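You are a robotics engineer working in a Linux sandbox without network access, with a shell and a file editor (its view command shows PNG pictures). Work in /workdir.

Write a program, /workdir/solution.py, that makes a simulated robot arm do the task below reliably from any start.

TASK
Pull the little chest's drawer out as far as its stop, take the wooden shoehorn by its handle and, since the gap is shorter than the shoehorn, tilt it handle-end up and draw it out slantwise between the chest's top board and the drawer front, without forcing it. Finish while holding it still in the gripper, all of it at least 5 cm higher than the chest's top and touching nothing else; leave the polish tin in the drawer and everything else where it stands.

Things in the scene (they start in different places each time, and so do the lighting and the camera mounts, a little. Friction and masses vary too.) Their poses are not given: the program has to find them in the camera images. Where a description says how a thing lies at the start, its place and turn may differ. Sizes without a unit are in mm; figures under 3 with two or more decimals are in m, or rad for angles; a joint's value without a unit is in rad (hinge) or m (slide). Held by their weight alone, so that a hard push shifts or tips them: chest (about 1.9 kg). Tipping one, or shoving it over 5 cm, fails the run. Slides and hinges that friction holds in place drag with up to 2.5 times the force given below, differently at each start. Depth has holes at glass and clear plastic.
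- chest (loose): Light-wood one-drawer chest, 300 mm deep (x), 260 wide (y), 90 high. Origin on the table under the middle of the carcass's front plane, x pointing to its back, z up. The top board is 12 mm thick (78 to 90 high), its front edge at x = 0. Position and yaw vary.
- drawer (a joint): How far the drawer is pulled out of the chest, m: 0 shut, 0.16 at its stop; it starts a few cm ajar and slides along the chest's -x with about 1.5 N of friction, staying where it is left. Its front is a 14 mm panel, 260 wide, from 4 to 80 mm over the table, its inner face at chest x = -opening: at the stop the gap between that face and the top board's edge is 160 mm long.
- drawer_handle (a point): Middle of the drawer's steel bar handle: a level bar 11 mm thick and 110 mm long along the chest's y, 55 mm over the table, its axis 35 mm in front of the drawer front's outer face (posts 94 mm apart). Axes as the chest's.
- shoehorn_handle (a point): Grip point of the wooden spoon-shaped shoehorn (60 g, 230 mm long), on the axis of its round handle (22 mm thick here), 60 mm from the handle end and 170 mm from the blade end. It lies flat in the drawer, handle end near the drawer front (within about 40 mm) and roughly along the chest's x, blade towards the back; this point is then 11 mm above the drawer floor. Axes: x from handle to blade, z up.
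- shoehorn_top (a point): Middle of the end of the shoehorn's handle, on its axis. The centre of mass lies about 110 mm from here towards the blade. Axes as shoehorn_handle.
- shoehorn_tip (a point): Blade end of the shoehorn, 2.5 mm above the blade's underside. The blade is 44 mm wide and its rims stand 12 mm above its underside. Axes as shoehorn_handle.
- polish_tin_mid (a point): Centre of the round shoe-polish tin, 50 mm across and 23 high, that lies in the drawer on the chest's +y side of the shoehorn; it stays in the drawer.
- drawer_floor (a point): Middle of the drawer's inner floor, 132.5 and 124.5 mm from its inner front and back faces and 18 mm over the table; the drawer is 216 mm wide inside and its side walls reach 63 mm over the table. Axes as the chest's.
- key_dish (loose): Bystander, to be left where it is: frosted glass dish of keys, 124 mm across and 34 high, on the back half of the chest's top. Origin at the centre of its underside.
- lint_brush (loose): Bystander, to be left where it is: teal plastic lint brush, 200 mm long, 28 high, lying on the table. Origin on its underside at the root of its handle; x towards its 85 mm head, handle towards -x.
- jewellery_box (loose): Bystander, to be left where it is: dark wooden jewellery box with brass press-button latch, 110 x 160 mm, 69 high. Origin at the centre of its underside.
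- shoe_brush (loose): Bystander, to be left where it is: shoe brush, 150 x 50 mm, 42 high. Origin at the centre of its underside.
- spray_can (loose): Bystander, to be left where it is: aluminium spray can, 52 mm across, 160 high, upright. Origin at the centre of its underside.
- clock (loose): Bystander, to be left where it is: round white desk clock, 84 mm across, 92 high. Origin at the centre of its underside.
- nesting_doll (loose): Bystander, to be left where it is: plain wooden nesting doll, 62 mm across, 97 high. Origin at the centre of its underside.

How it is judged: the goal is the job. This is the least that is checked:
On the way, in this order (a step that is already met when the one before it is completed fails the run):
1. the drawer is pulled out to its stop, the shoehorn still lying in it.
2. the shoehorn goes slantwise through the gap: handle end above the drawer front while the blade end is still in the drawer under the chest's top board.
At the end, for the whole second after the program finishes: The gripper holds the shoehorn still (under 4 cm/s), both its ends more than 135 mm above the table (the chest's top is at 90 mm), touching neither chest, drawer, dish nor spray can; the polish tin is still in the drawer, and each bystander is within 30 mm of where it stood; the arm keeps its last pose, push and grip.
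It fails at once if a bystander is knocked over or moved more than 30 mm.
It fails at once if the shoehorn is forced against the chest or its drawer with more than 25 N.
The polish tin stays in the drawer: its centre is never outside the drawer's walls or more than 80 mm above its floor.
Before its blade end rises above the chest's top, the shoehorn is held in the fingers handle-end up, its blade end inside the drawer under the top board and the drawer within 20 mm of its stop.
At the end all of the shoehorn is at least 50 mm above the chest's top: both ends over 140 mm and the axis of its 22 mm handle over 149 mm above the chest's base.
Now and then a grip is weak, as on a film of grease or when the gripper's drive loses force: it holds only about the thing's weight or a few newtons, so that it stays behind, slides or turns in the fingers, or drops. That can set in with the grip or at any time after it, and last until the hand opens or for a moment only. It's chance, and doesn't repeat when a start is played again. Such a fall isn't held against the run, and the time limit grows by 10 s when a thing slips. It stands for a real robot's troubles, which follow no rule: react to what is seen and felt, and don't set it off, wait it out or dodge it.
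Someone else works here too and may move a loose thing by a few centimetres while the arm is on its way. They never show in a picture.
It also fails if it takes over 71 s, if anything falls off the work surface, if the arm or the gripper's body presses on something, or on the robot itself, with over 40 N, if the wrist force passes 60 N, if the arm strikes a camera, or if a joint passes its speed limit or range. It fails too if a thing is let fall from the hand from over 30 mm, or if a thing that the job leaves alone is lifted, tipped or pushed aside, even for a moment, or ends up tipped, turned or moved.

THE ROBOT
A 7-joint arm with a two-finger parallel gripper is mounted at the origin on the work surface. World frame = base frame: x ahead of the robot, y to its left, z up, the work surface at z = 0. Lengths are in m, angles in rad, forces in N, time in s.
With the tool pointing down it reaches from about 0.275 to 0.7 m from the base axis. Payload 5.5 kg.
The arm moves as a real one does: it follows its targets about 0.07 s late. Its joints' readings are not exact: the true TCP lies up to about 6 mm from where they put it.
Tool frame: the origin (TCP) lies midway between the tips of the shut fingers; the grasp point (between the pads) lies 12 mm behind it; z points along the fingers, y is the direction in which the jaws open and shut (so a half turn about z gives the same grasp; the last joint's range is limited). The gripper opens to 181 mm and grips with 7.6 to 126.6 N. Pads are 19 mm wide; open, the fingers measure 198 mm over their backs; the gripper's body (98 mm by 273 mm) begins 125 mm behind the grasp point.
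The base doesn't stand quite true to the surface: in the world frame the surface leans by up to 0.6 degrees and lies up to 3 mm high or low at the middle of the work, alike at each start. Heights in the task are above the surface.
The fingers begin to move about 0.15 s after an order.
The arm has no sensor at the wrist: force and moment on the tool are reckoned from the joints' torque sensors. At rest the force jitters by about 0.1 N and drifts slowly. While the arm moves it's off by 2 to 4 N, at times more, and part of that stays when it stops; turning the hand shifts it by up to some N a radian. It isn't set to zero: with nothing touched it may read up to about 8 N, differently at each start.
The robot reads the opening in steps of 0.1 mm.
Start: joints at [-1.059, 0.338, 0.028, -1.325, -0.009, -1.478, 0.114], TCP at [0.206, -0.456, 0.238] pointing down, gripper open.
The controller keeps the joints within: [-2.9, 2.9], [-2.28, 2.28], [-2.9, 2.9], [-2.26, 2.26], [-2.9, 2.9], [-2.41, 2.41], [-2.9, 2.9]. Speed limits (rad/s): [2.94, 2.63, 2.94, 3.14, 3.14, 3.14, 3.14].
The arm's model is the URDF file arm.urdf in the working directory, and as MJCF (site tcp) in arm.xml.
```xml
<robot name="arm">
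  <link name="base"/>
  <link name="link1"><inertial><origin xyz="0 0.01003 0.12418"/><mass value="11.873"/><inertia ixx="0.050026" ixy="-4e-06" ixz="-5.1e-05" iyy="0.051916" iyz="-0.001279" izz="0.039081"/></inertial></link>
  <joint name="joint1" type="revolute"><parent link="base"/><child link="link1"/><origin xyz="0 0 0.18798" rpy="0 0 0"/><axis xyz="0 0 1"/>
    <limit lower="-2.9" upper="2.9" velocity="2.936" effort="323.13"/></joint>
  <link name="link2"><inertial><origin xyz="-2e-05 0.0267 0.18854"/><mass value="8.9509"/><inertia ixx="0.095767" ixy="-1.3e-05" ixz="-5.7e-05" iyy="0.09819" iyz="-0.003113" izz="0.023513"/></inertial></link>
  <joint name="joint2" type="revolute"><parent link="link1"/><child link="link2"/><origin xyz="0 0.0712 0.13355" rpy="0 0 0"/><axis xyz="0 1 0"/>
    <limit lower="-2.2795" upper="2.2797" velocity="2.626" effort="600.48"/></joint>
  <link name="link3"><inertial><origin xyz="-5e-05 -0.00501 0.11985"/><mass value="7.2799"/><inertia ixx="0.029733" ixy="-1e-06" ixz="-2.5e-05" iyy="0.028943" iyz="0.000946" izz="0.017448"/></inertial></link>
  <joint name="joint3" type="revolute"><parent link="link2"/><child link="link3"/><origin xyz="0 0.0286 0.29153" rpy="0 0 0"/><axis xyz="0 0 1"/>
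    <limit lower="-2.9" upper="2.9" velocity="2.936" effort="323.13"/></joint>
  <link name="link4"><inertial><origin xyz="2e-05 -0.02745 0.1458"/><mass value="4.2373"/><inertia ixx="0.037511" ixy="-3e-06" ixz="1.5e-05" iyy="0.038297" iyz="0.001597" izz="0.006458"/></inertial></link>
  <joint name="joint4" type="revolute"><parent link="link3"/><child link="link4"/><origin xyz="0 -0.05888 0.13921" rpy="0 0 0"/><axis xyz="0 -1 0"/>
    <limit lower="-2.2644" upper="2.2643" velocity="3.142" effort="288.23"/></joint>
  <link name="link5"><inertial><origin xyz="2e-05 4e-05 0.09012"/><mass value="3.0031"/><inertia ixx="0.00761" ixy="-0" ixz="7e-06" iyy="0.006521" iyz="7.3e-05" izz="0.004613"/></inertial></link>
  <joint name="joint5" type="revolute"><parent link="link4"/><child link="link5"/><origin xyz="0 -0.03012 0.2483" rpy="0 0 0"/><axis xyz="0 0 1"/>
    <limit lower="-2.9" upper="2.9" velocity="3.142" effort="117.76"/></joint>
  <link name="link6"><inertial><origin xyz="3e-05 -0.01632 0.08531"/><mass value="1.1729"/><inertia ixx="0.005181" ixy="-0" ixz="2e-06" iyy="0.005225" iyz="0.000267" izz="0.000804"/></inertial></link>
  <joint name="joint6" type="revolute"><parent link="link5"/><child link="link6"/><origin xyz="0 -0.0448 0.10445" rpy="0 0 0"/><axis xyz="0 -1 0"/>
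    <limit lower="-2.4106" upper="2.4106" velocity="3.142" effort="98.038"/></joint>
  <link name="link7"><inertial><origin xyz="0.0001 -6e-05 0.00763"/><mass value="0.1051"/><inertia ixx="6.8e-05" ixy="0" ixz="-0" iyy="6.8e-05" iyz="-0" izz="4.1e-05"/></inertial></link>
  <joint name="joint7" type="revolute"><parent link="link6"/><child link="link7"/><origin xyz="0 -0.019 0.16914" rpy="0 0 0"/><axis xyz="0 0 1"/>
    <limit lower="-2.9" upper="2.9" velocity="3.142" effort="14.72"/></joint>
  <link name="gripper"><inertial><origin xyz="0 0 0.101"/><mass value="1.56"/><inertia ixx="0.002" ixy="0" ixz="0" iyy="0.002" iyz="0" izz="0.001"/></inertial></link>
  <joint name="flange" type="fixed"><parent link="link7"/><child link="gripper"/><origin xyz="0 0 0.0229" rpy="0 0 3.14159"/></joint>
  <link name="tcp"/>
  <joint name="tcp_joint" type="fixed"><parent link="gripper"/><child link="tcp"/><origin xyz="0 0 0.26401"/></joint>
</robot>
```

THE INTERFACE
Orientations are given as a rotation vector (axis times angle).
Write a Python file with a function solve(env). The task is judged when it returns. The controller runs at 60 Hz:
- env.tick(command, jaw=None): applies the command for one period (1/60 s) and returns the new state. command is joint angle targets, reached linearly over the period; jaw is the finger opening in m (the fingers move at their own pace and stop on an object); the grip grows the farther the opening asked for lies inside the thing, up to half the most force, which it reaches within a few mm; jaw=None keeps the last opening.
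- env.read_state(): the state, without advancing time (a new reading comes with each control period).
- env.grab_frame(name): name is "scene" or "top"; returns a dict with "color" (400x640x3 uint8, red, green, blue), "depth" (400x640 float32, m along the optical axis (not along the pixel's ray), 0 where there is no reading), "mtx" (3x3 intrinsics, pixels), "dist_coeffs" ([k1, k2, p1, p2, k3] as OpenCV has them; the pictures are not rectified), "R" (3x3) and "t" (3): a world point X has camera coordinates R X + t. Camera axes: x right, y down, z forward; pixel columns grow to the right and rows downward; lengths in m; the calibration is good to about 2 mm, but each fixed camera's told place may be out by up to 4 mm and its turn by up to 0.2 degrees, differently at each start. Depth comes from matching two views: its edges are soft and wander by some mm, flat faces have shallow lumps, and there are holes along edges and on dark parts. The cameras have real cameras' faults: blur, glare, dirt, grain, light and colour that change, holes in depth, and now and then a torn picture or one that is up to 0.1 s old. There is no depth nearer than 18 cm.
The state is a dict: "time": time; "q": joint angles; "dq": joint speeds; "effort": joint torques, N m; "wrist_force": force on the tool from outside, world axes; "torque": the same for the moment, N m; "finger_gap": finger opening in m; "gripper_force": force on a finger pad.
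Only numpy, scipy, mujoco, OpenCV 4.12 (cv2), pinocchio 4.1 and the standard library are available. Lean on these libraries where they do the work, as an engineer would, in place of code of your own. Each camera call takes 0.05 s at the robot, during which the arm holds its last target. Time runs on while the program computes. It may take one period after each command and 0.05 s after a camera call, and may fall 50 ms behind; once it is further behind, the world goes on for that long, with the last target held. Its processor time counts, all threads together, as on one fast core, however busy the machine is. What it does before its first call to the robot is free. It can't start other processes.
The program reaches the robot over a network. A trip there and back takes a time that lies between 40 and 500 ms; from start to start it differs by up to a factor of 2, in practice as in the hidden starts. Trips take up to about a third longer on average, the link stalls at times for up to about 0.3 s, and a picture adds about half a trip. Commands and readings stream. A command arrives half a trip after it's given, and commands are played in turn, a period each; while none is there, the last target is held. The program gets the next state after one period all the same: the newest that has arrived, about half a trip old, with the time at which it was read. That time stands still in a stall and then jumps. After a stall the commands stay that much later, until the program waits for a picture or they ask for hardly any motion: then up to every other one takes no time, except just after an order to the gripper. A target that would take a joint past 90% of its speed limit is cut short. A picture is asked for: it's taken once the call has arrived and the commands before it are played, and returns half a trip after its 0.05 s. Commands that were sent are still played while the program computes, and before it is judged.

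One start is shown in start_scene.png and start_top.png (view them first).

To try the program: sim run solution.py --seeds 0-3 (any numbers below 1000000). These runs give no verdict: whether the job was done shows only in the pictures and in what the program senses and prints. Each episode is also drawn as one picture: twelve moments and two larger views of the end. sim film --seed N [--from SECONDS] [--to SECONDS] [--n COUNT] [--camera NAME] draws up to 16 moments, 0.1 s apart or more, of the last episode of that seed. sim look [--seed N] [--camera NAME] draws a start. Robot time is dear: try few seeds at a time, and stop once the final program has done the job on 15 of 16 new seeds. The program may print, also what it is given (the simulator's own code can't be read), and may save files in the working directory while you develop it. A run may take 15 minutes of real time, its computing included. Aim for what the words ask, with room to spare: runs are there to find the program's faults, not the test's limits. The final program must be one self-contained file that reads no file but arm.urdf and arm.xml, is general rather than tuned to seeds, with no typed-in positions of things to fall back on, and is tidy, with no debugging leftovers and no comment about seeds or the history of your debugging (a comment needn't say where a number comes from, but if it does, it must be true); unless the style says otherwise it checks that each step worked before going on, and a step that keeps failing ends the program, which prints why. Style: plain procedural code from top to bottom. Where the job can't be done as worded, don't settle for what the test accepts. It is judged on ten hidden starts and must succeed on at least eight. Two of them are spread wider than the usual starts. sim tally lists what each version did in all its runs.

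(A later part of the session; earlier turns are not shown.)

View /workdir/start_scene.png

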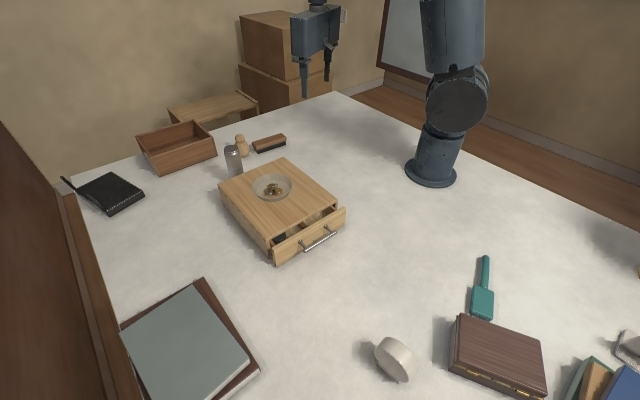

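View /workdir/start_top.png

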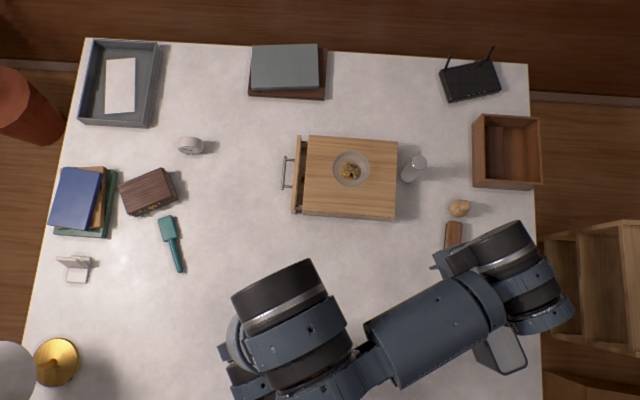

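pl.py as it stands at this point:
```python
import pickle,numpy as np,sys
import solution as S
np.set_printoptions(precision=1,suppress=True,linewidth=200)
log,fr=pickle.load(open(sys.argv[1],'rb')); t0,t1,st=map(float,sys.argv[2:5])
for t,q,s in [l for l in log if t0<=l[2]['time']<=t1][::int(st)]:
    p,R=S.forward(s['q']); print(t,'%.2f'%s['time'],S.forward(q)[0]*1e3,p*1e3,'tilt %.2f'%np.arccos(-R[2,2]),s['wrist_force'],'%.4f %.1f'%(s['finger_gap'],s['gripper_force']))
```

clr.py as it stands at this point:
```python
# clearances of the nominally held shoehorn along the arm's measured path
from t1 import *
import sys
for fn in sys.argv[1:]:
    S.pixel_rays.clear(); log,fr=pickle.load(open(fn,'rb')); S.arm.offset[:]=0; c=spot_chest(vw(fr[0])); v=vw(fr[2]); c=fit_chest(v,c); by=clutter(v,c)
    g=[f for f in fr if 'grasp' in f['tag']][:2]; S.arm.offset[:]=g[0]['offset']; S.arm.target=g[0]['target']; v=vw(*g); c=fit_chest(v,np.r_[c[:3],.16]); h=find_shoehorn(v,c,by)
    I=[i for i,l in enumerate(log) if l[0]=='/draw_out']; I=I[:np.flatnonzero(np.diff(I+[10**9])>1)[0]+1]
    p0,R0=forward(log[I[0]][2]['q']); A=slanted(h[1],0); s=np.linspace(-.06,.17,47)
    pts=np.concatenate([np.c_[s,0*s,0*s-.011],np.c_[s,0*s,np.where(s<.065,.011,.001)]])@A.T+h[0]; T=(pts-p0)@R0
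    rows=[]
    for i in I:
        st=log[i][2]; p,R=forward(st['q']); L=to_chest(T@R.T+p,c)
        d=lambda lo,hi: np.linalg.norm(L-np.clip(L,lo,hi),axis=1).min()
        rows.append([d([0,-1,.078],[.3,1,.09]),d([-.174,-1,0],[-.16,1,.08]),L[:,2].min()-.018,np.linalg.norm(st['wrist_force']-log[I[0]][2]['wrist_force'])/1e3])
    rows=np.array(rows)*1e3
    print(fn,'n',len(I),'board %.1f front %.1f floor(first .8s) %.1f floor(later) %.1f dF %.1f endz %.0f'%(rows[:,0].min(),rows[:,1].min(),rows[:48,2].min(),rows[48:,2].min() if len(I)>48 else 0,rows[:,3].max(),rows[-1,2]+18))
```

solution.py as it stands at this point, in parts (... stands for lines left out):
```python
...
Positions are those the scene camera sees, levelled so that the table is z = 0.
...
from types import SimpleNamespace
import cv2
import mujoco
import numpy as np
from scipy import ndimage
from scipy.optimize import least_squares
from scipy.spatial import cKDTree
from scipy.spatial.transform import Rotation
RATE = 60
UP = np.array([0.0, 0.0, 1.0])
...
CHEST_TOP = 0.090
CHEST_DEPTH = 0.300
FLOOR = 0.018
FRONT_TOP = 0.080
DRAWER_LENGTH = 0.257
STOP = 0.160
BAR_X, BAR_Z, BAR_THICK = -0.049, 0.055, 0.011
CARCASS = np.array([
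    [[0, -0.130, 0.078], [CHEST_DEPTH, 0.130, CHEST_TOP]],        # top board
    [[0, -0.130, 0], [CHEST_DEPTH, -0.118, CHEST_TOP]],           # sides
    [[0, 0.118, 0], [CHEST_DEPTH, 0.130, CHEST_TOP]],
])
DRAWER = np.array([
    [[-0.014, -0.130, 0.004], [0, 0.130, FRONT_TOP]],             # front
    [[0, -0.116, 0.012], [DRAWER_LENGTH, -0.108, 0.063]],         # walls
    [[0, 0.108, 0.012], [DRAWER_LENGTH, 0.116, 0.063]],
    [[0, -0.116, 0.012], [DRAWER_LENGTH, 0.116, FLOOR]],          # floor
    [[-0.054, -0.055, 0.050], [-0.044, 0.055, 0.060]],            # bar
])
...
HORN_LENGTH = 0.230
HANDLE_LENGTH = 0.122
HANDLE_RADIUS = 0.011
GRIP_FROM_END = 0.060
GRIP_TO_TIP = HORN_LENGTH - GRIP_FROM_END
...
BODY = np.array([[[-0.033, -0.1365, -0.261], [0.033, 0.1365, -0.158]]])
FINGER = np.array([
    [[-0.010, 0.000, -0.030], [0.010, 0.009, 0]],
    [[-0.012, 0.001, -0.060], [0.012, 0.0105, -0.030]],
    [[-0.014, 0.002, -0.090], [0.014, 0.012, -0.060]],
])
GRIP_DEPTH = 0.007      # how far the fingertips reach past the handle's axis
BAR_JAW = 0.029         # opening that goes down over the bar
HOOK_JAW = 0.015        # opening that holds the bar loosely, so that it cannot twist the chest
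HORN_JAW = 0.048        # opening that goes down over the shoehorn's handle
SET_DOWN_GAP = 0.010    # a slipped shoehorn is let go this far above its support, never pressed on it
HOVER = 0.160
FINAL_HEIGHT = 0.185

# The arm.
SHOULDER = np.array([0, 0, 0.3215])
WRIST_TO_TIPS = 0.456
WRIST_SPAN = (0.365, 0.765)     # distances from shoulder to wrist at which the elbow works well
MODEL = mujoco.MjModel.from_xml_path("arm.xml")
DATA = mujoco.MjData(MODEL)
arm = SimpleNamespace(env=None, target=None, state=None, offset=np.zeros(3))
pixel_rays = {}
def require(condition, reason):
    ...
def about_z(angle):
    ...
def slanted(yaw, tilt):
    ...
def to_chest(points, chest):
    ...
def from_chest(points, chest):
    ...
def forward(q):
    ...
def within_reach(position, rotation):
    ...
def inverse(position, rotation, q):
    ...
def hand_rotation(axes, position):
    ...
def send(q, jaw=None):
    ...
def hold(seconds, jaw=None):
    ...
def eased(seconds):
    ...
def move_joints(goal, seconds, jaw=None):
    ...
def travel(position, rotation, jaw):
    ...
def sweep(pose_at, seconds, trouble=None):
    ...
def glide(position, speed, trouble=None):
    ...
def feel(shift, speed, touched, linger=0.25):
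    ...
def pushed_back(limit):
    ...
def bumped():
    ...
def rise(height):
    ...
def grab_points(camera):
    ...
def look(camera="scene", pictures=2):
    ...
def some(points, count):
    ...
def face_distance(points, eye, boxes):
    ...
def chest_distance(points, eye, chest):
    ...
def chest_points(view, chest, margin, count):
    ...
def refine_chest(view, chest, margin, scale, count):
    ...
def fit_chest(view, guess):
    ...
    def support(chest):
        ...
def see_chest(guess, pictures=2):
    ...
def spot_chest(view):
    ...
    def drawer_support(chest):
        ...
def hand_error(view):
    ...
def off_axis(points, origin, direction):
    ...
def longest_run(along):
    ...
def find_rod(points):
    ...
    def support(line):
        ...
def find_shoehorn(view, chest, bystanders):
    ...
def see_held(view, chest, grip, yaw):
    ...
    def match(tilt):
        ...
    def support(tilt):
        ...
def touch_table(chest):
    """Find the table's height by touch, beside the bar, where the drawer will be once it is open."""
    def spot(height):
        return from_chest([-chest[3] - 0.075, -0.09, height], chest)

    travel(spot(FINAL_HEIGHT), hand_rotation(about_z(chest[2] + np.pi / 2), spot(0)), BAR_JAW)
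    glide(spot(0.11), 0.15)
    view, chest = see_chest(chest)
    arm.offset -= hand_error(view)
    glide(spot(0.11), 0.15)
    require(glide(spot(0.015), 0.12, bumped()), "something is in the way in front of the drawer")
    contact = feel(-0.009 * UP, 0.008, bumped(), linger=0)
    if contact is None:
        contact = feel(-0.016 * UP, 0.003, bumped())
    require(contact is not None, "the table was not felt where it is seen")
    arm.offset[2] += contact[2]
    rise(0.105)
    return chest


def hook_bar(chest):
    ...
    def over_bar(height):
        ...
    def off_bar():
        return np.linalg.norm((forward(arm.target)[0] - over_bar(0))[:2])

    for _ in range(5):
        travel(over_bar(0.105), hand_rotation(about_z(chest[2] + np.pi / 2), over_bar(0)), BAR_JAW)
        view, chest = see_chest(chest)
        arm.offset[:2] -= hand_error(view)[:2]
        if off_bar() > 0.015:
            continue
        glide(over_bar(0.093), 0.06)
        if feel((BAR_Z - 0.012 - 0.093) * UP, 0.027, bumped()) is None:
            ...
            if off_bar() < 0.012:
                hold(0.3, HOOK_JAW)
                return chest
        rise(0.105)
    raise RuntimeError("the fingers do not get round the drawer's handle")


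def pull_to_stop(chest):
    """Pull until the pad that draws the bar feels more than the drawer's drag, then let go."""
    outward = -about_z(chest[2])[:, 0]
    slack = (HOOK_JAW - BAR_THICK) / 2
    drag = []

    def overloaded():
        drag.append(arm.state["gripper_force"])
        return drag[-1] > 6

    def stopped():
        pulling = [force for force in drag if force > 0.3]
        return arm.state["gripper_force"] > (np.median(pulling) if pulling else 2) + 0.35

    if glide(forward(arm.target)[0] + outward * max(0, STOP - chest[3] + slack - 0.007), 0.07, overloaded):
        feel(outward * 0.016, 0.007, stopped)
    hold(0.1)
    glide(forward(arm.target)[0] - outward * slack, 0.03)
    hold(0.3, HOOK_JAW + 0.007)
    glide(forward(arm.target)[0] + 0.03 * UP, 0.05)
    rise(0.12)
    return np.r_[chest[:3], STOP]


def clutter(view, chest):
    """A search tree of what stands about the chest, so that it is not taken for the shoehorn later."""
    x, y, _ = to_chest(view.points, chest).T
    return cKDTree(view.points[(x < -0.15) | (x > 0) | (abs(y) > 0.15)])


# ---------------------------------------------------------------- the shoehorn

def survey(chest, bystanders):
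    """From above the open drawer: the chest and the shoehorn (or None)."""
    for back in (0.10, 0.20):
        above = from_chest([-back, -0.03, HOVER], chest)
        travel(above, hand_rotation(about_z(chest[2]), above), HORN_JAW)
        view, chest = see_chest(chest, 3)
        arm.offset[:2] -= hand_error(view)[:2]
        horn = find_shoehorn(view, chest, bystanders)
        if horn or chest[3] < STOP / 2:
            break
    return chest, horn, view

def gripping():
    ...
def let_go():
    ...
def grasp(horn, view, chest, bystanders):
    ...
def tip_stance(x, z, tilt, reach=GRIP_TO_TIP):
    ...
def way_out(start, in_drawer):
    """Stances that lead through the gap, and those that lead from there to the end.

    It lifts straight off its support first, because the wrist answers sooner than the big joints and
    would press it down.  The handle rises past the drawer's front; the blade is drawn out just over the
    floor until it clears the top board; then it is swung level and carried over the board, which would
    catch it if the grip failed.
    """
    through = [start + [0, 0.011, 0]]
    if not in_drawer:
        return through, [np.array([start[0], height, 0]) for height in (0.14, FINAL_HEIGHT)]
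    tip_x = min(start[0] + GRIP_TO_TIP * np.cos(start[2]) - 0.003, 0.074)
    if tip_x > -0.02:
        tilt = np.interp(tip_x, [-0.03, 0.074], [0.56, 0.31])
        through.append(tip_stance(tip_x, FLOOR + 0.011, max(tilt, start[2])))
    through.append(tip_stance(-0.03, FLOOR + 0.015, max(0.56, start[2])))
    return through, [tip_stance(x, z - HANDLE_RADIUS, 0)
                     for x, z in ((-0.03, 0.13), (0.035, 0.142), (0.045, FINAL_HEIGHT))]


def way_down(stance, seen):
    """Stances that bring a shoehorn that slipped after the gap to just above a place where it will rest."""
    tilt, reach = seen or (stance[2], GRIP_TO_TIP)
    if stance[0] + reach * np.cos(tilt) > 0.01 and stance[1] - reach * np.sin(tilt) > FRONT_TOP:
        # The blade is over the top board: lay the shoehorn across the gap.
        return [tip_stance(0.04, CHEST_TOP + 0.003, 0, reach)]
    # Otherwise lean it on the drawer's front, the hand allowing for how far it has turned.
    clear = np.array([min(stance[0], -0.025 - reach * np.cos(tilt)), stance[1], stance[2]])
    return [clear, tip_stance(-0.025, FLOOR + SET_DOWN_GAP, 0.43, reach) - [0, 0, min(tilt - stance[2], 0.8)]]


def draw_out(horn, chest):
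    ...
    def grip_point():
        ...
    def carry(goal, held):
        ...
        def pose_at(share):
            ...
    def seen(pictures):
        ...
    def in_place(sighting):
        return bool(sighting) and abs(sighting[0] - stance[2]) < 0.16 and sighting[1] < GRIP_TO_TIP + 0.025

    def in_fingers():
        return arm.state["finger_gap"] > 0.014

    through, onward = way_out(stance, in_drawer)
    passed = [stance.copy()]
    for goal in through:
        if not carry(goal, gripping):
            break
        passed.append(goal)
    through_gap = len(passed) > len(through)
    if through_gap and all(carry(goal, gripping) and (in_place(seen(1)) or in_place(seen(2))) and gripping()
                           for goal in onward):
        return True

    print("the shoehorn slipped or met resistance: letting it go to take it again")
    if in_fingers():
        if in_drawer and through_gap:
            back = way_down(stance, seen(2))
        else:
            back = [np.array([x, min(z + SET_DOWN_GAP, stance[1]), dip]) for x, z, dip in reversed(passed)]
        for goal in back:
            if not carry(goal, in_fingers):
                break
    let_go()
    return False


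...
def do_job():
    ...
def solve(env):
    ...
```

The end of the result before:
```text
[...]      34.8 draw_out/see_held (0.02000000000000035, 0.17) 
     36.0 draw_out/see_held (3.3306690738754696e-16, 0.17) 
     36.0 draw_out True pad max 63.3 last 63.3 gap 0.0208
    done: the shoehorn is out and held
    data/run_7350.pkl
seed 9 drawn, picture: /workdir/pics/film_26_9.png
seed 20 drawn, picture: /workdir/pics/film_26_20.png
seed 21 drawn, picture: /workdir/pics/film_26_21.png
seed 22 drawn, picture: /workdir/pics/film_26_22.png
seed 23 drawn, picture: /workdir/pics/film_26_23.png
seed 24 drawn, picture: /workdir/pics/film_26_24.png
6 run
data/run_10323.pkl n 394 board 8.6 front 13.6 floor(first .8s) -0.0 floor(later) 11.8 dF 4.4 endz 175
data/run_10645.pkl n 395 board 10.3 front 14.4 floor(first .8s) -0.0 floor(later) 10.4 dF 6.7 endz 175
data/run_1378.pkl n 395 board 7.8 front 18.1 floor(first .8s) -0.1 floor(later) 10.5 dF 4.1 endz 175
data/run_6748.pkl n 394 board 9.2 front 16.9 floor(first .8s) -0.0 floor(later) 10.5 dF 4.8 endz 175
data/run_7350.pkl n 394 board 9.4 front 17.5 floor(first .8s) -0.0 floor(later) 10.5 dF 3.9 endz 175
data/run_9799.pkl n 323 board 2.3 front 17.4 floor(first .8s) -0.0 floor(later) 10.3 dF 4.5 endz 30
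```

```bash
cd /workdir; grep -A32 'seed 20: ran' o1; cat > pk.py <<'E'
import pickle,sys,numpy as np
for fn in sys.argv[1:]:
    log,fr=pickle.load(open(fn,'rb')); F=np.array([l[2]['wrist_force'] for l in log]); d={}
    for i,l in enumerate(log):
        k=l[0].split('/')[1] if l[0] else ''; d[k]=max(d.get(k,0),np.linalg.norm(F[i]-np.median(F[max(0,i-60):i+60],0)))
    print(fn,{k:round(float(v),1) for k,v in d.items()})
E
python3 pk.py data/run*; python3 pl.py data/run_10645.pkl 14 20 10; python3 pl.py data/run_10645.pkl 27.5 32.6 10;  python3 pl.py data/run_9799.pkl 29.6 30.8 5
```

View /workdir/pics/film_26_20.png

```text
seed 20: ran (49.36 s, 1.28 s of it while the program computed)
  peaks (forces smoothed over 0.04 s; joint_speed as a share of its limit): {'wrist_N': 16.35, 'joint_speed': 0.67}
  printed:
      0.9 fit_chest [ 0.492  -0.1331  4.8582  0.0321] 
      0.9 clutter nearest in finger lane [-0.7627 -0.7624 -0.7616] 
      4.1 touch_table/fit_chest [ 0.4925 -0.1324  4.8547  0.0311] 
      4.1 touch_table/hand_error [-1.3 -4.5  2.3] 
      6.7 touch_table/feel None pad max 0.0 last 0.0 gap 0.0290
      8.4 touch_table/feel [ 0.3883 -0.0401  0.0013] pad max 5.9 last 5.9 gap 0.0290
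      9.4 touch_table [ 1.3353  4.4786 -1.0058] 
     10.8 hook_bar/fit_chest [ 0.4926 -0.1329  4.8538  0.0322] 
     10.8 hook_bar/hand_error [1.2 0.4 2.4] 
     13.5 hook_bar/feel None pad max 0.0 last 0.0 gap 0.0290
     13.8 hook_bar/fit_chest [ 0.4925 -0.1316  4.8511  0.0323] 
     18.8 pull_to_stop/feel None pad max 1.9 last 1.7 gap 0.0150
     20.9 pull_to_stop  pad max 2.0 last 0.0 gap 0.0220
     23.2 survey/fit_chest [ 0.4903 -0.1149  4.8537  0.1532] 
     23.2 survey/hand_error [ 1.8 -0.7  2.8] 
     23.2 survey/find_shoehorn (array([-0.0662, -0.0506,  0.029 ]), 0.01, 0) 
     25.4 hook_bar/fit_chest [ 0.4905 -0.1147  4.8524  0.1539] 
     25.4 hook_bar/hand_error [-2.   1.9  3. ] 
     28.1 hook_bar/feel None pad max 0.0 last 0.0 gap 0.0290
     28.5 hook_bar/fit_chest [ 0.4905 -0.1147  4.8536  0.153 ] 
     31.7 pull_to_stop/feel None pad max 2.0 last 1.9 gap 0.0150
     33.8 pull_to_stop  pad max 2.4 last 0.0 gap 0.0220
     36.1 survey/fit_chest [ 0.4894 -0.1055  4.8529  0.1626] 
     36.1 survey/hand_error [ 3.6 -1.6  3.8] 
     36.1 survey/find_shoehorn (array([-0.0839, -0.0511,  0.029 ]), -0.039, 0) 
     37.6 grasp/fit_chest [ 0.4895 -0.1066  4.8547  0.1635] 
     37.6 grasp/find_shoehorn (array([-0.0826, -0.05  ,  0.029 ]), -0.019, 0) 
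     40.4 grasp/feel None pad max 0.0 last 0.0 gap 0.0480
     40.9 grasp True pad max 62.5 last 62.1 gap 0.0210
     45.5 draw_out/see_held (0.02000000000000035, 0.17) 
data/run_10323.pkl {'': 0.6, 'touch_table': 23.7, 'hook_bar': 3.0, 'pull_to_stop': 4.8, 'survey': 2.5, 'grasp': 4.1, 'draw_out': 3.4}
data/run_10645.pkl {'': 1.4, 'touch_table': 16.8, 'hook_bar': 2.8, 'pull_to_stop': 4.2, 'survey': 2.6, 'grasp': 3.1, 'draw_out': 3.7}
data/run_1378.pkl {'': 0.5, 'touch_table': 12.1, 'hook_bar': 3.6, 'pull_to_stop': 4.8, 'survey': 3.3, 'grasp': 2.5, 'draw_out': 3.3}
data/run_6748.pkl {'': 0.5, 'touch_table': 20.0, 'hook_bar': 2.4, 'pull_to_stop': 4.8, 'survey': 2.9, 'grasp': 2.9, 'draw_out': 3.6}
data/run_7350.pkl {'': 1.3, 'touch_table': 20.0, 'hook_bar': 2.7, 'pull_to_stop': 5.7, 'survey': 3.5, 'grasp': 3.0, 'draw_out': 3.2}
data/run_9799.pkl {'': 1.1, 'touch_table': 18.8, 'hook_bar': 3.0, 'pull_to_stop': 5.2, 'survey': 3.8, 'grasp': 2.9, 'draw_out': 3.4}
/hook_bar 14.00 [481.3 -48.5  42. ] [480.6 -48.6  41.4] tilt 0.00 [-2.7 -4.9  0.9] 0.0290 0.0
/hook_bar 14.17 [481.3 -48.5  42. ] [480.6 -48.6  41.4] tilt 0.00 [-2.7 -5.   0.8] 0.0255 0.0
/pull_to_stop 14.33 [481.2 -48.2  42. ] [480.7 -48.6  41.4] tilt 0.00 [-2.5 -5.3  0.8] 0.0154 0.3
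/pull_to_stop 14.50 [480.8 -45.3  42. ] [480.7 -48.8  41.4] tilt 0.00 [-1.9 -6.2  0.4] 0.0150 0.6
/pull_to_stop 14.67 [479.8 -38.   42. ] [481.1 -45.9  41.4] tilt 0.00 [-3.1 -9.3  0.3] 0.0150 1.8
/pull_to_stop 14.83 [478.1 -25.9  42. ] [480.  -38.8  41.6] tilt 0.00 [ -2.1 -10.2  -3.3] 0.0150 2.0
/pull_to_stop 15.00 [475.9  -9.9  42. ] [478.1 -26.2  42. ] tilt 0.00 [  0.1 -10.9  -2.9] 0.0150 2.0
/pull_to_stop 15.17 [473.3   8.5  42. ] [475.9  -9.8  42.1] tilt 0.00 [ -1.1 -11.9  -2.4] 0.0150 2.0
/pull_to_stop 15.33 [470.7  27.3  42. ] [473.3   8.7  42.1] tilt 0.00 [ -1.7 -10.2  -4.1] 0.0150 2.0
/pull_to_stop 15.50 [468.3  44.4  42. ] [470.7  27.5  42.1] tilt 0.00 [ -1.4 -10.6  -1.6] 0.0150 2.0
/pull_to_stop 15.67 [466.4  58.2  42. ] [468.4  44.7  42.1] tilt 0.00 [-0.9 -9.9 -1. ] 0.0150 2.0
/pull_to_stop 15.82 [465.1  67.4  42. ] [466.6  57.8  42.2] tilt 0.00 [ -0.5 -10.1   0.7] 0.0150 1.9
/pull_to_stop 16.00 [464.4  72.   42. ] [465.3  67.4  42.1] tilt 0.00 [  0.1 -10.5   1.5] 0.0150 1.8
/pull_to_stop 16.17 [464.3  73.   42. ] [464.7  71.8  42.1] tilt 0.00 [ 0.6 -9.4  1. ] 0.0150 1.8
/pull_to_stop/feel 16.33 [464.2  73.9  42. ] [464.6  72.6  42.1] tilt 0.00 [ 0.7 -9.8  0.9] 0.0150 1.8
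/pull_to_stop/feel 16.50 [464.   75.1  42. ] [464.4  73.5  42.1] tilt 0.00 [ -0.1 -10.5   1.4] 0.0150 1.8
/pull_to_stop/feel 16.67 [463.8  76.2  42. ] [464.3  74.9  42.1] tilt 0.00 [  0.1 -10.    1.8] 0.0150 1.8
/pull_to_stop/feel 16.83 [463.7  77.4  42. ] [463.9  76.4  42.1] tilt 0.00 [  0.1 -10.2   2.9] 0.0150 1.8
/pull_to_stop/feel 17.00 [463.5  78.5  42. ] [463.7  77.6  42.1] tilt 0.00 [  0.5 -10.4   2.9] 0.0150 1.8
/pull_to_stop/feel 17.17 [463.4  79.7  42. ] [463.5  78.7  42.1] tilt 0.00 [  0.2 -10.2   3.3] 0.0150 1.8
/pull_to_stop/feel 17.33 [463.2  80.8  42. ] [463.3  79.8  42.1] tilt 0.00 [ -0.3 -11.3   3.3] 0.0150 1.8
/pull_to_stop/feel 17.50 [463.  82.  42.] [463.1  81.   42.1] tilt 0.00 [ -1.  -10.5   2.8] 0.0150 1.8
/pull_to_stop/feel 17.67 [462.9  83.1  42. ] [462.9  82.1  42.1] tilt 0.00 [ -0.7 -10.2   3.5] 0.0150 1.8
/pull_to_stop/feel 17.83 [462.7  84.2  42. ] [462.7  83.3  42.1] tilt 0.00 [-0.1 -9.8  3.4] 0.0150 1.8
/pull_to_stop/feel 18.00 [462.6  85.4  42. ] [462.5  84.4  42.1] tilt 0.00 [ -0.1 -10.    3.1] 0.0150 1.8
/pull_to_stop/feel 18.17 [462.4  86.5  42. ] [462.3  85.5  42.1] tilt 0.00 [ -0.5 -10.    3.4] 0.0150 1.8
/pull_to_stop/feel 18.33 [462.2  87.7  42. ] [462.1  86.6  42.1] tilt 0.00 [ -0.  -10.5   3.3] 0.0150 1.8
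/pull_to_stop/feel 18.50 [462.1  88.8  42. ] [461.9  87.8  42.1] tilt 0.00 [ -0.5 -10.7   3.6] 0.0150 1.8
/pull_to_stop/feel 18.67 [462.1  88.8  42. ] [461.7  88.8  42.1] tilt 0.00 [ -0.3 -10.2   4.8] 0.0150 1.7
/pull_to_stop 18.83 [462.1  88.8  42. ] [461.6  88.8  42. ] tilt 0.00 [  0.4 -10.7   4.9] 0.0150 1.9
/pull_to_stop 19.00 [462.2  87.9  42. ] [461.3  89.   41.7] tilt 0.00 [-0.4 -9.7  1.2] 0.0150 1.7
/pull_to_stop 19.17 [462.4  86.9  42. ] [461.4  89.   41.7] tilt 0.00 [-0.7 -9.6  1.1] 0.0150 1.7
/pull_to_stop 19.33 [462.4  86.9  42. ] [461.4  88.6  41.7] tilt 0.00 [-0.4 -5.9  0.5] 0.0150 0.0
/pull_to_stop 19.50 [462.4  86.9  42. ] [461.6  87.8  41.7] tilt 0.00 [-1.7 -5.4  0.1] 0.0210 0.0
/pull_to_stop 19.67 [462.4  86.9  44.7] [461.7  87.2  41.7] tilt 0.00 [-2.1 -5.7  0.1] 0.0220 0.0
/pull_to_stop 19.83 [462.4  86.9  53.2] [461.1  86.7  43.5] tilt 0.00 [-2.  -5.4 -1.1] 0.0220 0.0
/pull_to_stop 20.00 [462.4  86.9  63.9] [461.4  86.5  53.6] tilt 0.00 [-1.7 -6.1 -0.9] 0.0220 0.0
/hook_bar/feel 27.50 [462.5  89.1  52.3] [462.5  89.   55.7] tilt 0.00 [-1.1 -6.7  0.8] 0.0290 0.0
/hook_bar/feel 27.67 [462.5  89.1  47.8] [462.5  89.   51.3] tilt 0.00 [-1.2 -5.4  0.7] 0.0290 0.0
/hook_bar/feel 27.83 [462.5  89.1  43.3] [462.5  89.   46.8] tilt 0.00 [-2.3 -4.   0.4] 0.0290 0.0
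/hook_bar/feel 28.00 [462.5  89.1  42. ] [462.5  89.   42.4] tilt 0.00 [-1.9 -6.2 -0. ] 0.0290 0.0
/hook_bar 28.17 [462.5  89.1  42. ] [461.9  88.8  41.4] tilt 0.00 [-1.2 -6.3  1.2] 0.0290 0.0
/hook_bar 28.61 [462.5  89.1  42. ] [461.9  88.9  41.4] tilt 0.00 [-1.  -5.8  1.2] 0.0290 0.0
/hook_bar 28.77 [462.5  89.1  42. ] [461.9  88.8  41.4] tilt 0.00 [-1.3 -6.   1.3] 0.0290 0.0
/pull_to_stop 28.94 [462.5  89.2  42. ] [462.   88.8  41.4] tilt 0.00 [-1.  -5.8  1.3] 0.0164 0.0
/pull_to_stop 29.11 [462.2  91.   42. ] [461.9  88.9  41.4] tilt 0.00 [-0.7 -5.5  1.2] 0.0150 0.0
/pull_to_stop/feel 29.27 [462.1  91.9  42. ] [461.9  89.   41.4] tilt 0.00 [-1.2 -9.2 -0. ] 0.0150 1.5
/pull_to_stop/feel 29.44 [461.9  93.   42. ] [461.7  90.6  41.4] tilt 0.00 [-1.  -9.2 -0.7] 0.0150 1.8
/pull_to_stop/feel 29.61 [461.8  94.2  42. ] [461.3  92.4  41.4] tilt 0.00 [ -0.7 -10.   -0. ] 0.0150 1.8
/pull_to_stop/feel 29.77 [461.6  95.3  42. ] [461.   93.8  41.4] tilt 0.00 [ -0.5 -10.7   0.5] 0.0150 1.8
/pull_to_stop/feel 29.94 [461.5  96.5  42. ] [460.8  95.   41.4] tilt 0.00 [ -1.  -10.4   0.6] 0.0150 1.8
/pull_to_stop/feel 30.11 [461.3  97.6  42. ] [460.5  96.1  41.4] tilt 0.00 [ -2.  -10.4  -0. ] 0.0150 1.8
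/pull_to_stop/feel 30.27 [461.1  98.8  42. ] [460.3  97.3  41.4] tilt 0.00 [ -2.  -10.7  -0.3] 0.0150 1.8
/pull_to_stop/feel 30.43 [461.   99.9  42. ] [460.6  98.5  41.6] tilt 0.00 [ -3.8 -11.3  -3.1] 0.0150 1.8
/pull_to_stop/feel 30.61 [460.8 101.1  42. ] [461.2  99.9  42. ] tilt 0.00 [ -2.5 -11.4  -3.7] 0.0150 2.0
/pull_to_stop/feel 30.77 [460.6 102.2  42. ] [461.3 101.2  42.2] tilt 0.00 [ -3.9 -11.3  -3.9] 0.0150 2.0
/pull_to_stop/feel 30.94 [460.5 103.4  42. ] [461.3 102.4  42.3] tilt 0.00 [ -3.2 -11.8  -4.5] 0.0150 2.0
/pull_to_stop/feel 31.10 [460.3 104.5  42. ] [461.2 103.5  42.4] tilt 0.00 [ -3.7 -10.7  -4.6] 0.0150 2.0
/pull_to_stop/feel 31.27 [460.1 105.7  42. ] [460.9 104.7  42.5] tilt 0.00 [ -3.  -11.6  -4.6] 0.0150 1.9
/pull_to_stop/feel 31.44 [460.  106.8  42. ] [460.6 105.8  42.5] tilt 0.00 [ -2.3 -12.4  -4.1] 0.0150 2.0
/pull_to_stop/feel 31.61 [460.  106.9  42. ] [460.5 106.8  42.6] tilt 0.00 [ -1.2 -11.4  -4.3] 0.0150 1.9
/pull_to_stop 31.77 [460.  106.9  42. ] [460.4 106.9  42.6] tilt 0.00 [ -1.  -12.1  -3.7] 0.0150 1.9
/pull_to_stop 31.94 [460.1 106.2  42. ] [460.3 107.2  42.6] tilt 0.00 [ -0.9 -12.3  -1.7] 0.0150 2.0
/pull_to_stop 32.11 [460.2 104.9  42. ] [460.3 107.1  42.6] tilt 0.00 [ -0.9 -12.2  -1.9] 0.0150 2.0
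/pull_to_stop 32.27 [460.2 104.9  42. ] [460.4 106.9  42.6] tilt 0.00 [-1.6 -7.7 -0.2] 0.0150 0.0
/pull_to_stop 32.44 [460.2 104.9  42. ] [460.6 106.1  42.6] tilt 0.00 [-2.  -6.8 -0.9] 0.0206 0.0
/draw_out 29.62 [504.3  37.7  95.6] [502.7  23.3  89. ] tilt 0.34 [-14.6   0.7  -0. ] 0.0209 62.9
/draw_out 29.70 [505.5  47.9 100.7] [503.5  30.5  92.3] tilt 0.36 [-15.2   1.7  -2. ] 0.0209 62.9
/draw_out 29.78 [506.8  58.6 106. ] [504.5  39.4  96.6] tilt 0.39 [-15.7   2.5  -2. ] 0.0209 62.9
/draw_out 29.87 [508.   69.  111.1] [505.8  49.5 101.7] tilt 0.42 [-17.    1.3  -0.3] 0.0209 62.9
/draw_out 29.95 [509.1  78.3 115.8] [507.2  59.9 107.1] tilt 0.45 [-17.5   2.4  -2.1] 0.0209 62.9
/draw_out 30.02 [510.1  85.9 119.6] [508.4  69.1 111.7] tilt 0.48 [-16.2   1.3  -0.7] 0.0209 62.9
/draw_out 30.12 [510.7  91.5 122.4] [509.6  79.2 116.7] tilt 0.51 [-16.    2.9   0.1] 0.0209 62.9
/draw_out 30.20 [511.1  94.9 124.1] [510.4  86.6 120.3] tilt 0.53 [-16.5   2.3  -1.1] 0.0210 35.5
/draw_out 30.28 [511.2  95.2 124.2] [510.9  91.9 122.8] tilt 0.55 [-15.5   2.2  -1.4] 0.0209 63.3
/draw_out 30.36 [511.   94.  123.8] [511.2  94.8 124. ] tilt 0.55 [-15.5   3.1  -0.3] 0.0208 63.3
/draw_out 30.45 [510.6  90.7 122.5] [511.2  95.2 124.2] tilt 0.56 [-15.9   2.4  -0.8] 0.0208 63.3
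/draw_out 30.52 [510.   85.1 120.4] [511.2  95.2 124.2] tilt 0.56 [-15.6   2.3  -0.7] 0.0208 63.3
/draw_out 30.62 [509.   77.3 117.5] [509.6  91.4 122.4] tilt 0.55 [-16.2   4.1  -0.4] 0.0208 63.3
/draw_out 30.70 [507.9  67.7 113.8] [508.9  83.8 118.9] tilt 0.53 [-15.5   2.6   0.8] 0.0208 63.3
/draw_out 30.78 [506.6  57.  109.8] [509.   75.2 115.6] tilt 0.50 [-16.2   1.8   0.7] 0.0208 63.3
```

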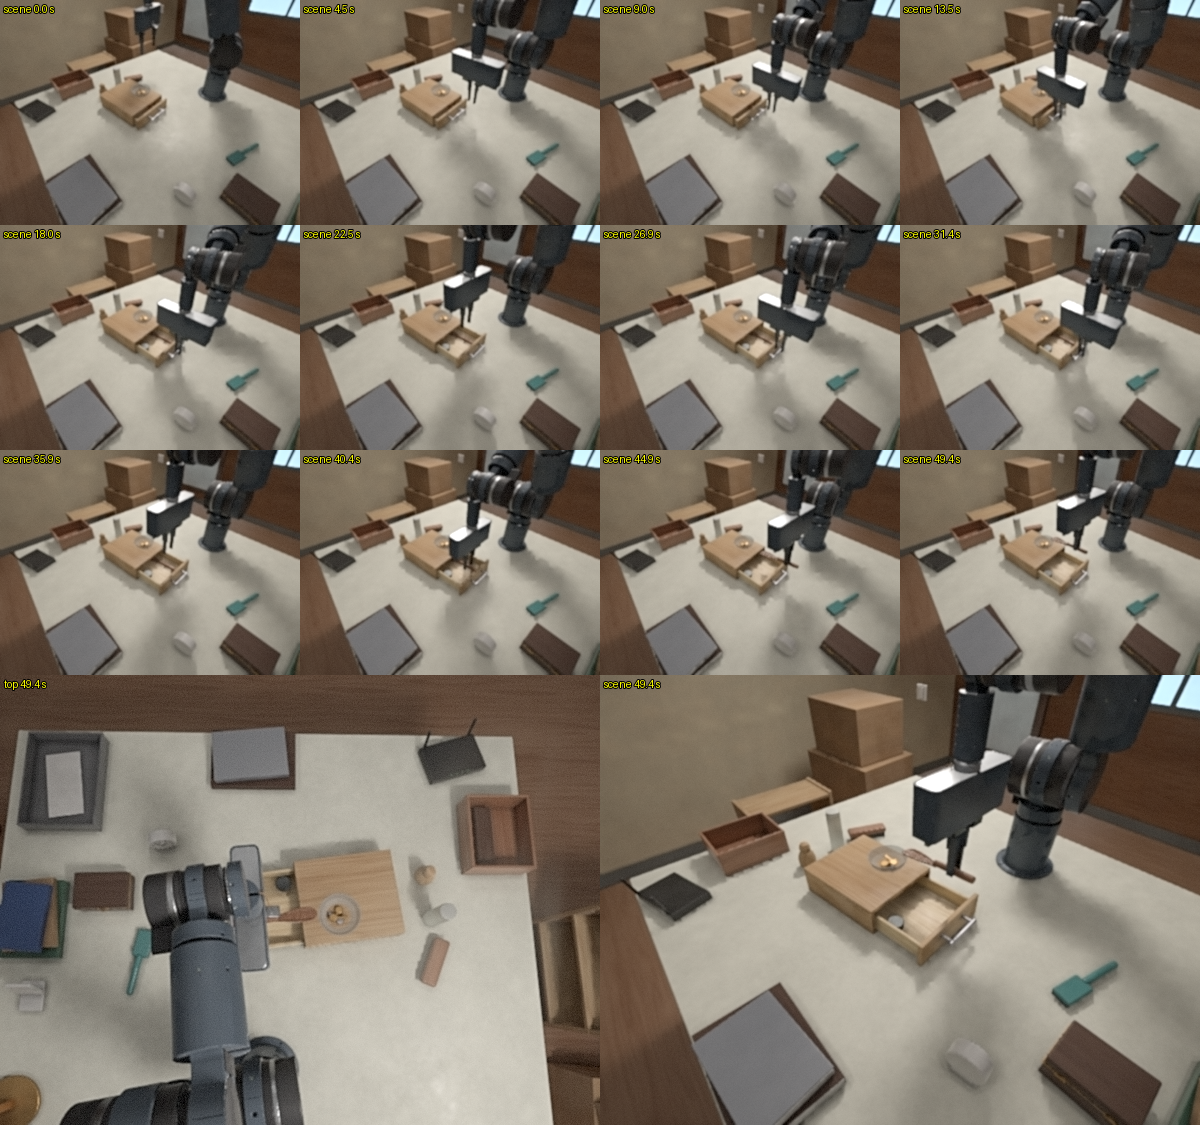

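```bash
cd /workdir; python3 - <<'E'
s=open('solution.py').read()
def rep(a,b):
    global s
    assert s.count(a)==1,(a,s.count(a)); s=s.replace(a,b)
a=s.index('def pull_to_stop'); b=s.index('def clutter')
s=s[:a]+'''def pull_to_stop(chest):
    """Pull in stages, watching the chest, until the pad on the bar feels more than the drawer's drag; then let go.

    The chest's hold on the table may be little more than that drag.  So the pull is slow, and the pad
    slides down the bar as it goes: its friction then weights the chest rather than lifting it.
    """
    outward = -about_z(chest[2])[:, 0]
    stood = chest[:2]
    drag = []

    def jammed():
        if arm.state["gripper_force"] > 0.3:
            drag.append(arm.state["gripper_force"])
        return arm.state["gripper_force"] > 6

    def stopped():
        return arm.state["gripper_force"] > (np.median(drag) if drag else 1.9) + 0.3

    for _ in range(5):
        left = STOP - chest[3]
        if left > 0.014:
            feel((outward - 0.07 * UP) * min(left - 0.006, 0.075), 0.04, jammed, linger=0)
            if not drag:
                break
        elif feel((outward - 0.2 * UP) * max(left + 0.007, 0.004), 0.007, stopped) is not None:
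            break
        _, chest = see_chest(chest, 1)
        require(np.linalg.norm(chest[:2] - stood) < 0.02, "the chest slides along with its drawer")
        if left <= 0.014 and chest[3] > STOP - 0.002:
            break
    hold(0.1)
    glide(forward(arm.target)[0] - outward * (HOOK_JAW - BAR_THICK) / 2, 0.03)
    hold(0.3, HOOK_JAW + 0.007)
    glide(forward(arm.target)[0] + 0.035 * UP, 0.05)
    rise(0.12)
    return chest


'''+s[b:]
rep("BAR_Z - 0.012 - 0.093","BAR_Z - 0.008 - 0.093")
rep("-0.016 * UP, 0.003,","-0.016 * UP, 0.0023,")
rep("[0.56, 0.31]","[0.56, 0.305]")
rep("tip_stance(tip_x, FLOOR + 0.011,","tip_stance(tip_x, FLOOR + 0.009,")
s=s.replace("0.074","0.072")
rep("through = [start + [0, 0.011, 0]]","through = [start + [0, CLEARANCE, 0]]")
rep("SET_DOWN_GAP = 0.010    # a slipped shoehorn is let go this far above its support, never pressed on it",
    "CLEARANCE = 0.010       # the shoehorn is turned, or let go, this far above its support, never pressed on it")
s=s.replace("SET_DOWN_GAP","CLEARANCE")
rep("passed = [stance.copy()]","passed = []")
rep("len(passed) > len(through)","len(passed) == len(through)")
rep('''        if in_drawer and through_gap:
            back = way_down(stance, seen(2))
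        else:
            back = [np.array([x, min(z + CLEARANCE, stance[1]), dip]) for x, z, dip in reversed(passed)]
        for goal in back:
''','''        for goal in way_down(stance, seen(2)) if in_drawer and through_gap else reversed(passed):
''')
open('solution.py','w').write(s)
E
rm data/run_*; sim run dev.py --seeds 20,1,25,26 > o1; grep -v 'touch_table/fit\|touch_table/hand\|hook_bar/[hf]e\|hand_error\|grasp/\|see_held' o1; python3 clr.py data/run_*;python3 pl.py data/run_10645.pkl 14.5 21 10
```

```text
seed 20: ran (46.03 s, 1.4 s of it while the program computed)
  peaks (forces smoothed over 0.04 s; joint_speed as a share of its limit): {'wrist_N': 11.45, 'joint_speed': 0.67}
  printed:
      0.9 fit_chest [ 0.492  -0.1331  4.8582  0.0321] 
      0.9 clutter nearest in finger lane [-0.7627 -0.7624 -0.7616] 
      6.7 touch_table/feel None pad max 0.0 last 0.0 gap 0.0290
      8.9 touch_table/feel [ 0.3884 -0.0399  0.0013] pad max 3.5 last 3.5 gap 0.0290
      9.8 touch_table [ 1.3353  4.4786 -0.9717] 
     11.2 hook_bar/fit_chest [ 0.4931 -0.1322  4.8536  0.0316] 
     14.1 hook_bar/fit_chest [ 0.493  -0.1321  4.8457  0.0324] 
     16.4 pull_to_stop/feel None pad max 2.0 last 1.9 gap 0.0150
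     16.8 pull_to_stop/fit_chest [ 0.4928 -0.1318  4.8496  0.1074] 
     18.1 pull_to_stop/feel None pad max 2.0 last 1.9 gap 0.0150
     18.4 pull_to_stop/fit_chest [ 0.4934 -0.132   4.8467  0.1534] 
     20.1 pull_to_stop/feel [0.4642 0.0777 0.0366] pad max 3.1 last 2.7 gap 0.0150
     22.3 pull_to_stop  pad max 3.1 last 0.0 gap 0.0220
     24.6 survey/fit_chest [ 0.4935 -0.1315  4.8473  0.1633] 
     24.6 survey/find_shoehorn (array([-0.0857, -0.0508,  0.029 ]), 0.003, 0) 
     29.3 grasp True pad max 63.3 last 63.3 gap 0.0208
    the shoehorn slipped or met resistance: letting it go to take it again
     31.6 draw_out False pad max 63.3 last 0.0 gap 0.0360
     32.9 survey/fit_chest [ 0.4936 -0.1315  4.8474  0.1628] 
     32.9 survey/find_shoehorn (array([-0.0758, -0.0487,  0.029 ]), -0.021, 0) 
     37.6 grasp True pad max 63.7 last 63.3 gap 0.0208
     44.6 draw_out True pad max 63.3 last 63.3 gap 0.0208
    done: the shoehorn is out and held
    data/run_10645.pkl
seed 1: ran (39.66 s, 1.23 s of it while the program computed)
  peaks (forces smoothed over 0.04 s; joint_speed as a share of its limit): {'wrist_N': 9.54, 'joint_speed': 0.66}
  printed:
      1.1 fit_chest [0.6027 0.1265 5.1059 0.0285] 
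      1.1 clutter nearest in finger lane [-0.2583 -0.2579 -0.2577] 
      7.4 touch_table/feel None pad max 0.0 last 0.0 gap 0.0290
     10.2 touch_table/feel [0.4797 0.1871 0.    ] pad max 3.1 last 3.1 gap 0.0290
     11.2 touch_table [-0.4448  3.0541 -2.0789] 
     12.8 hook_bar/fit_chest [0.6032 0.1265 5.1041 0.0289] 
     15.7 hook_bar/fit_chest [0.6031 0.1267 5.1029 0.0288] 
     17.9 pull_to_stop/feel None pad max 1.9 last 1.7 gap 0.0150
     18.3 pull_to_stop/fit_chest [0.6035 0.1271 5.1023 0.1036] 
     19.7 pull_to_stop/feel None pad max 1.8 last 1.7 gap 0.0150
     20.1 pull_to_stop/fit_chest [0.6036 0.1286 5.0987 0.1562] 
     21.7 pull_to_stop/feel [0.5219 0.3223 0.0365] pad max 3.3 last 3.0 gap 0.0150
     23.9 pull_to_stop  pad max 3.3 last 0.0 gap 0.0220
     26.2 survey/fit_chest [0.6036 0.1288 5.0991 0.1633] 
     26.2 survey/find_shoehorn (array([-0.0884, -0.0161,  0.029 ]), 0.011, 0) 
     31.1 grasp True pad max 63.5 last 63.1 gap 0.0209
     38.2 draw_out True pad max 63.1 last 63.1 gap 0.0209
    done: the shoehorn is out and held
    data/run_6547.pkl
seed 25: ran (39.61 s, 1.06 s of it while the program computed)
  peaks (forces smoothed over 0.04 s; joint_speed as a share of its limit): {'wrist_N': 13.43, 'joint_speed': 0.66}
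  printed:
      1.1 fit_chest [ 0.4546 -0.0815  4.7571  0.0234] 
      1.1 clutter nearest in finger lane [-0.7046 -0.7046 -0.7043] 
      7.0 touch_table/feel None pad max 0.0 last 0.0 gap 0.0290
      9.9 touch_table/feel [ 0.3608  0.0131 -0.0002] pad max 2.7 last 2.7 gap 0.0290
     10.8 touch_table [ 2.9012  0.9267 -0.5538] 
     12.3 hook_bar/fit_chest [ 0.4551 -0.0818  4.7533  0.0242] 
     15.3 hook_bar/fit_chest [ 0.4554 -0.0818  4.7505  0.0254] 
     17.5 pull_to_stop/feel None pad max 1.7 last 1.5 gap 0.0150
     17.9 pull_to_stop/fit_chest [ 0.4562 -0.0821  4.7469  0.1004] 
     19.4 pull_to_stop/feel None pad max 1.7 last 1.5 gap 0.0150
     19.7 pull_to_stop/fit_chest [ 0.4571 -0.0804  4.742   0.1528] 
     21.7 pull_to_stop/feel [0.4459 0.1309 0.0357] pad max 3.5 last 3.5 gap 0.0151
     23.9 pull_to_stop  pad max 3.8 last 0.0 gap 0.0220
     26.3 survey/fit_chest [ 0.457  -0.0797  4.7445  0.1624] 
     26.3 survey/find_shoehorn (array([-0.0884, -0.0062,  0.029 ]), -0.053, 0) 
     31.1 grasp True pad max 63.4 last 63.3 gap 0.0208
     38.2 draw_out True pad max 63.3 last 63.3 gap 0.0208
    done: the shoehorn is out and held
    data/run_7748.pkl
seed 26: ran (39.51 s, 1.05 s of it while the program computed)
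  peaks (forces smoothed over 0.04 s; joint_speed as a share of its limit): {'wrist_N': 10.2, 'joint_speed': 0.66}
  printed:
      1.1 fit_chest [ 0.6059 -0.1117  4.9649  0.0385] 
      1.1 clutter nearest in finger lane [-0.764  -0.764  -0.7636] 
      6.9 touch_table/feel None pad max 0.0 last 0.0 gap 0.0290
     10.2 touch_table/feel [ 0.4907 -0.0241 -0.0011] pad max 2.8 last 2.8 gap 0.0290
     11.2 touch_table [-2.6299 -4.5001 -2.2049] 
     12.7 hook_bar/fit_chest [ 0.6061 -0.1112  4.9644  0.0382] 
     15.7 hook_bar/fit_chest [ 0.606  -0.1115  4.9646  0.0388] 
     18.0 pull_to_stop/feel None pad max 2.2 last 1.6 gap 0.0150
     18.4 pull_to_stop/fit_chest [ 0.606  -0.1115  4.9654  0.1135] 
     19.5 pull_to_stop/feel None pad max 1.7 last 1.6 gap 0.0150
     19.9 pull_to_stop/fit_chest [ 0.6057 -0.1125  4.9651  0.1545] 
     21.4 pull_to_stop/feel [0.5535 0.0933 0.0374] pad max 4.0 last 3.5 gap 0.0151
     23.7 pull_to_stop  pad max 4.0 last 0.0 gap 0.0220
     26.1 survey/fit_chest [ 0.6065 -0.1113  4.9641  0.1617] 
     26.1 survey/find_shoehorn (array([-0.0766, -0.0242,  0.029 ]), -0.002, 0) 
     30.9 grasp True pad max 63.7 last 63.3 gap 0.0208
     38.1 draw_out True pad max 63.3 last 63.3 gap 0.0208
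    done: the shoehorn is out and held
    data/run_9050.pkl
seed 1 drawn, picture: /workdir/pics/film_30_1.png
seed 20 drawn, picture: /workdir/pics/film_30_20.png
seed 25 drawn, picture: /workdir/pics/film_30_25.png
seed 26 drawn, picture: /workdir/pics/film_30_26.png
4 run
data/run_10645.pkl n 7 board 41.3 front 23.7 floor(first .8s) -0.0 floor(later) 0.0 dF 0.5 endz 18
data/run_6547.pkl n 392 board 10.1 front 11.2 floor(first .8s) -0.0 floor(later) 9.6 dF 7.1 endz 175
data/run_7748.pkl n 392 board 11.7 front 5.7 floor(first .8s) -0.0 floor(later) 9.3 dF 4.9 endz 175
data/run_9050.pkl n 392 board 10.8 front 18.0 floor(first .8s) -0.0 floor(later) 10.9 dF 5.3 endz 175
/hook_bar 14.51 [482.1 -48.5  46. ] [481.5 -48.6  45.4] tilt 0.00 [-1.8 -5.8  1.9] 0.0206 0.0
/pull_to_stop/feel 14.68 [481.4 -43.2  45.7] [481.5 -48.7  45.4] tilt 0.00 [-1.7 -7.2  1.5] 0.0151 0.6
/pull_to_stop/feel 14.84 [480.5 -36.7  45.2] [481.9 -45.5  45. ] tilt 0.00 [-2.  -9.9  4.3] 0.0150 1.9
/pull_to_stop/feel 15.01 [479.6 -30.1  44.7] [480.8 -37.7  44.9] tilt 0.00 [  0.7 -11.    1. ] 0.0150 1.9
/pull_to_stop/feel 15.18 [478.7 -23.5  44.3] [479.9 -30.6  44.8] tilt 0.00 [ -0.5 -11.4   5.4] 0.0150 1.9
/pull_to_stop/feel 15.34 [477.9 -16.9  43.8] [478.9 -24.   44.4] tilt 0.00 [ -1.  -10.4   4.2] 0.0150 1.9
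/pull_to_stop/feel 15.51 [477.  -10.3  43.3] [478.  -17.5  43.9] tilt 0.00 [ -1.7 -10.1   4.4] 0.0150 1.9
/pull_to_stop/feel 15.68 [476.1  -3.8  42.9] [477.  -10.9  43.4] tilt 0.00 [ -0.5 -10.3   3.9] 0.0150 1.9
/pull_to_stop/feel 15.84 [475.2   2.8  42.4] [476.1  -4.4  42.9] tilt 0.00 [ -0.8 -10.5   4.8] 0.0150 1.9
/pull_to_stop/feel 16.00 [474.3   9.4  41.9] [475.3   1.8  42.5] tilt 0.00 [ -0.6 -11.    4.5] 0.0150 1.9
/pull_to_stop/feel 16.18 [473.5  16.   41.5] [474.4   8.8  42. ] tilt 0.00 [-0.5 -9.4  3.4] 0.0150 1.9
/pull_to_stop/feel 16.33 [472.6  22.5  41. ] [473.6  15.1  41.6] tilt 0.00 [ -1.2 -10.6   3.4] 0.0150 1.9
/pull_to_stop 16.51 [472.1  25.8  40.8] [472.7  22.   41.1] tilt 0.00 [ -2.1 -10.9   5. ] 0.0150 1.9
/pull_to_stop/feel 16.96 [471.7  29.1  40.6] [472.   26.6  40.8] tilt 0.00 [-1.1 -9.4  3.3] 0.0150 1.5
/pull_to_stop/feel 17.12 [470.8  35.6  40.1] [471.8  29.3  40.5] tilt 0.00 [ -0.4 -11.4   4.1] 0.0150 1.9
/pull_to_stop/feel 17.29 [469.9  42.1  39.6] [470.6  36.5  39.9] tilt 0.00 [ -0.9 -11.4   3.9] 0.0150 1.9
/pull_to_stop/feel 17.46 [469.1  48.6  39.2] [469.6  43.5  39.4] tilt 0.00 [ -1.9 -10.1   3.5] 0.0150 1.9
/pull_to_stop/feel 17.62 [468.2  55.1  38.7] [468.8  50.   39.1] tilt 0.00 [-0.7 -9.8  3.6] 0.0150 1.9
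/pull_to_stop/feel 17.79 [467.3  61.6  38.3] [468.   56.6  38.8] tilt 0.00 [ -1.6 -11.2   3.8] 0.0150 1.9
/pull_to_stop/feel 17.96 [466.5  68.1  37.8] [467.2  63.1  38.6] tilt 0.00 [ -2.2 -10.7   4.9] 0.0150 1.9
/pull_to_stop 18.12 [465.9  72.   37.5] [466.6  69.6  38.5] tilt 0.00 [ -2.8 -10.7   3.6] 0.0150 1.9
/pull_to_stop/feel 18.57 [465.9  72.4  37.4] [466.3  72.9  38.5] tilt 0.00 [ -2.7 -10.6   3.1] 0.0150 1.5
/pull_to_stop/feel 18.73 [465.7  73.6  37.2] [466.4  72.9  38.2] tilt 0.00 [ -1.7 -10.4   4.4] 0.0150 1.7
/pull_to_stop/feel 18.90 [465.6  74.7  37. ] [466.3  73.   37.4] tilt 0.00 [-0.1 -9.9  3.5] 0.0150 1.8
/pull_to_stop/feel 19.07 [465.4  75.8  36.7] [466.   74.5  37.1] tilt 0.00 [ 0.2 -9.4  3.4] 0.0150 1.8
/pull_to_stop/feel 19.23 [465.3  77.   36.5] [465.8  76.1  36.9] tilt 0.00 [-0.  -9.2  4. ] 0.0150 1.8
/pull_to_stop/feel 19.40 [465.1  78.1  36.3] [465.   77.2  36.3] tilt 0.00 [ 0.8 -8.9  3.3] 0.0150 1.8
/pull_to_stop/feel 19.56 [465.   79.2  36.1] [464.8  78.3  36.2] tilt 0.00 [-0.9 -9.2  4. ] 0.0150 1.8
/pull_to_stop/feel 19.73 [464.8  80.4  35.8] [464.7  79.5  35.9] tilt 0.00 [-0.7 -9.6  3.9] 0.0150 1.8
/pull_to_stop/feel 19.90 [464.7  81.5  35.6] [464.6  80.7  35.7] tilt 0.00 [-1.8 -9.5  2.9] 0.0150 1.8
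/pull_to_stop/feel 20.07 [464.6  81.8  35.6] [464.6  81.8  35.6] tilt 0.00 [ -1.2 -11.5   6.2] 0.0150 2.9
/pull_to_stop 20.23 [464.6  81.5  35.6] [464.6  82.3  35.5] tilt 0.00 [-1.8 -9.8  4.1] 0.0150 2.1
/pull_to_stop 20.40 [464.8  80.   35.6] [464.6  82.3  35.5] tilt 0.00 [-1.8 -9.5  4.4] 0.0150 2.1
/pull_to_stop 20.57 [464.8  79.6  35.6] [464.8  81.7  35.5] tilt 0.00 [-2.3 -5.9  1.4] 0.0150 0.0
/pull_to_stop 20.73 [464.8  79.6  35.6] [464.9  80.6  35.5] tilt 0.00 [-2.5 -7.   0.9] 0.0152 0.0
/pull_to_stop 20.90 [464.8  79.6  35.9] [465.   80.1  35.5] tilt 0.00 [-2.7 -6.4  0.5] 0.0218 0.0
```

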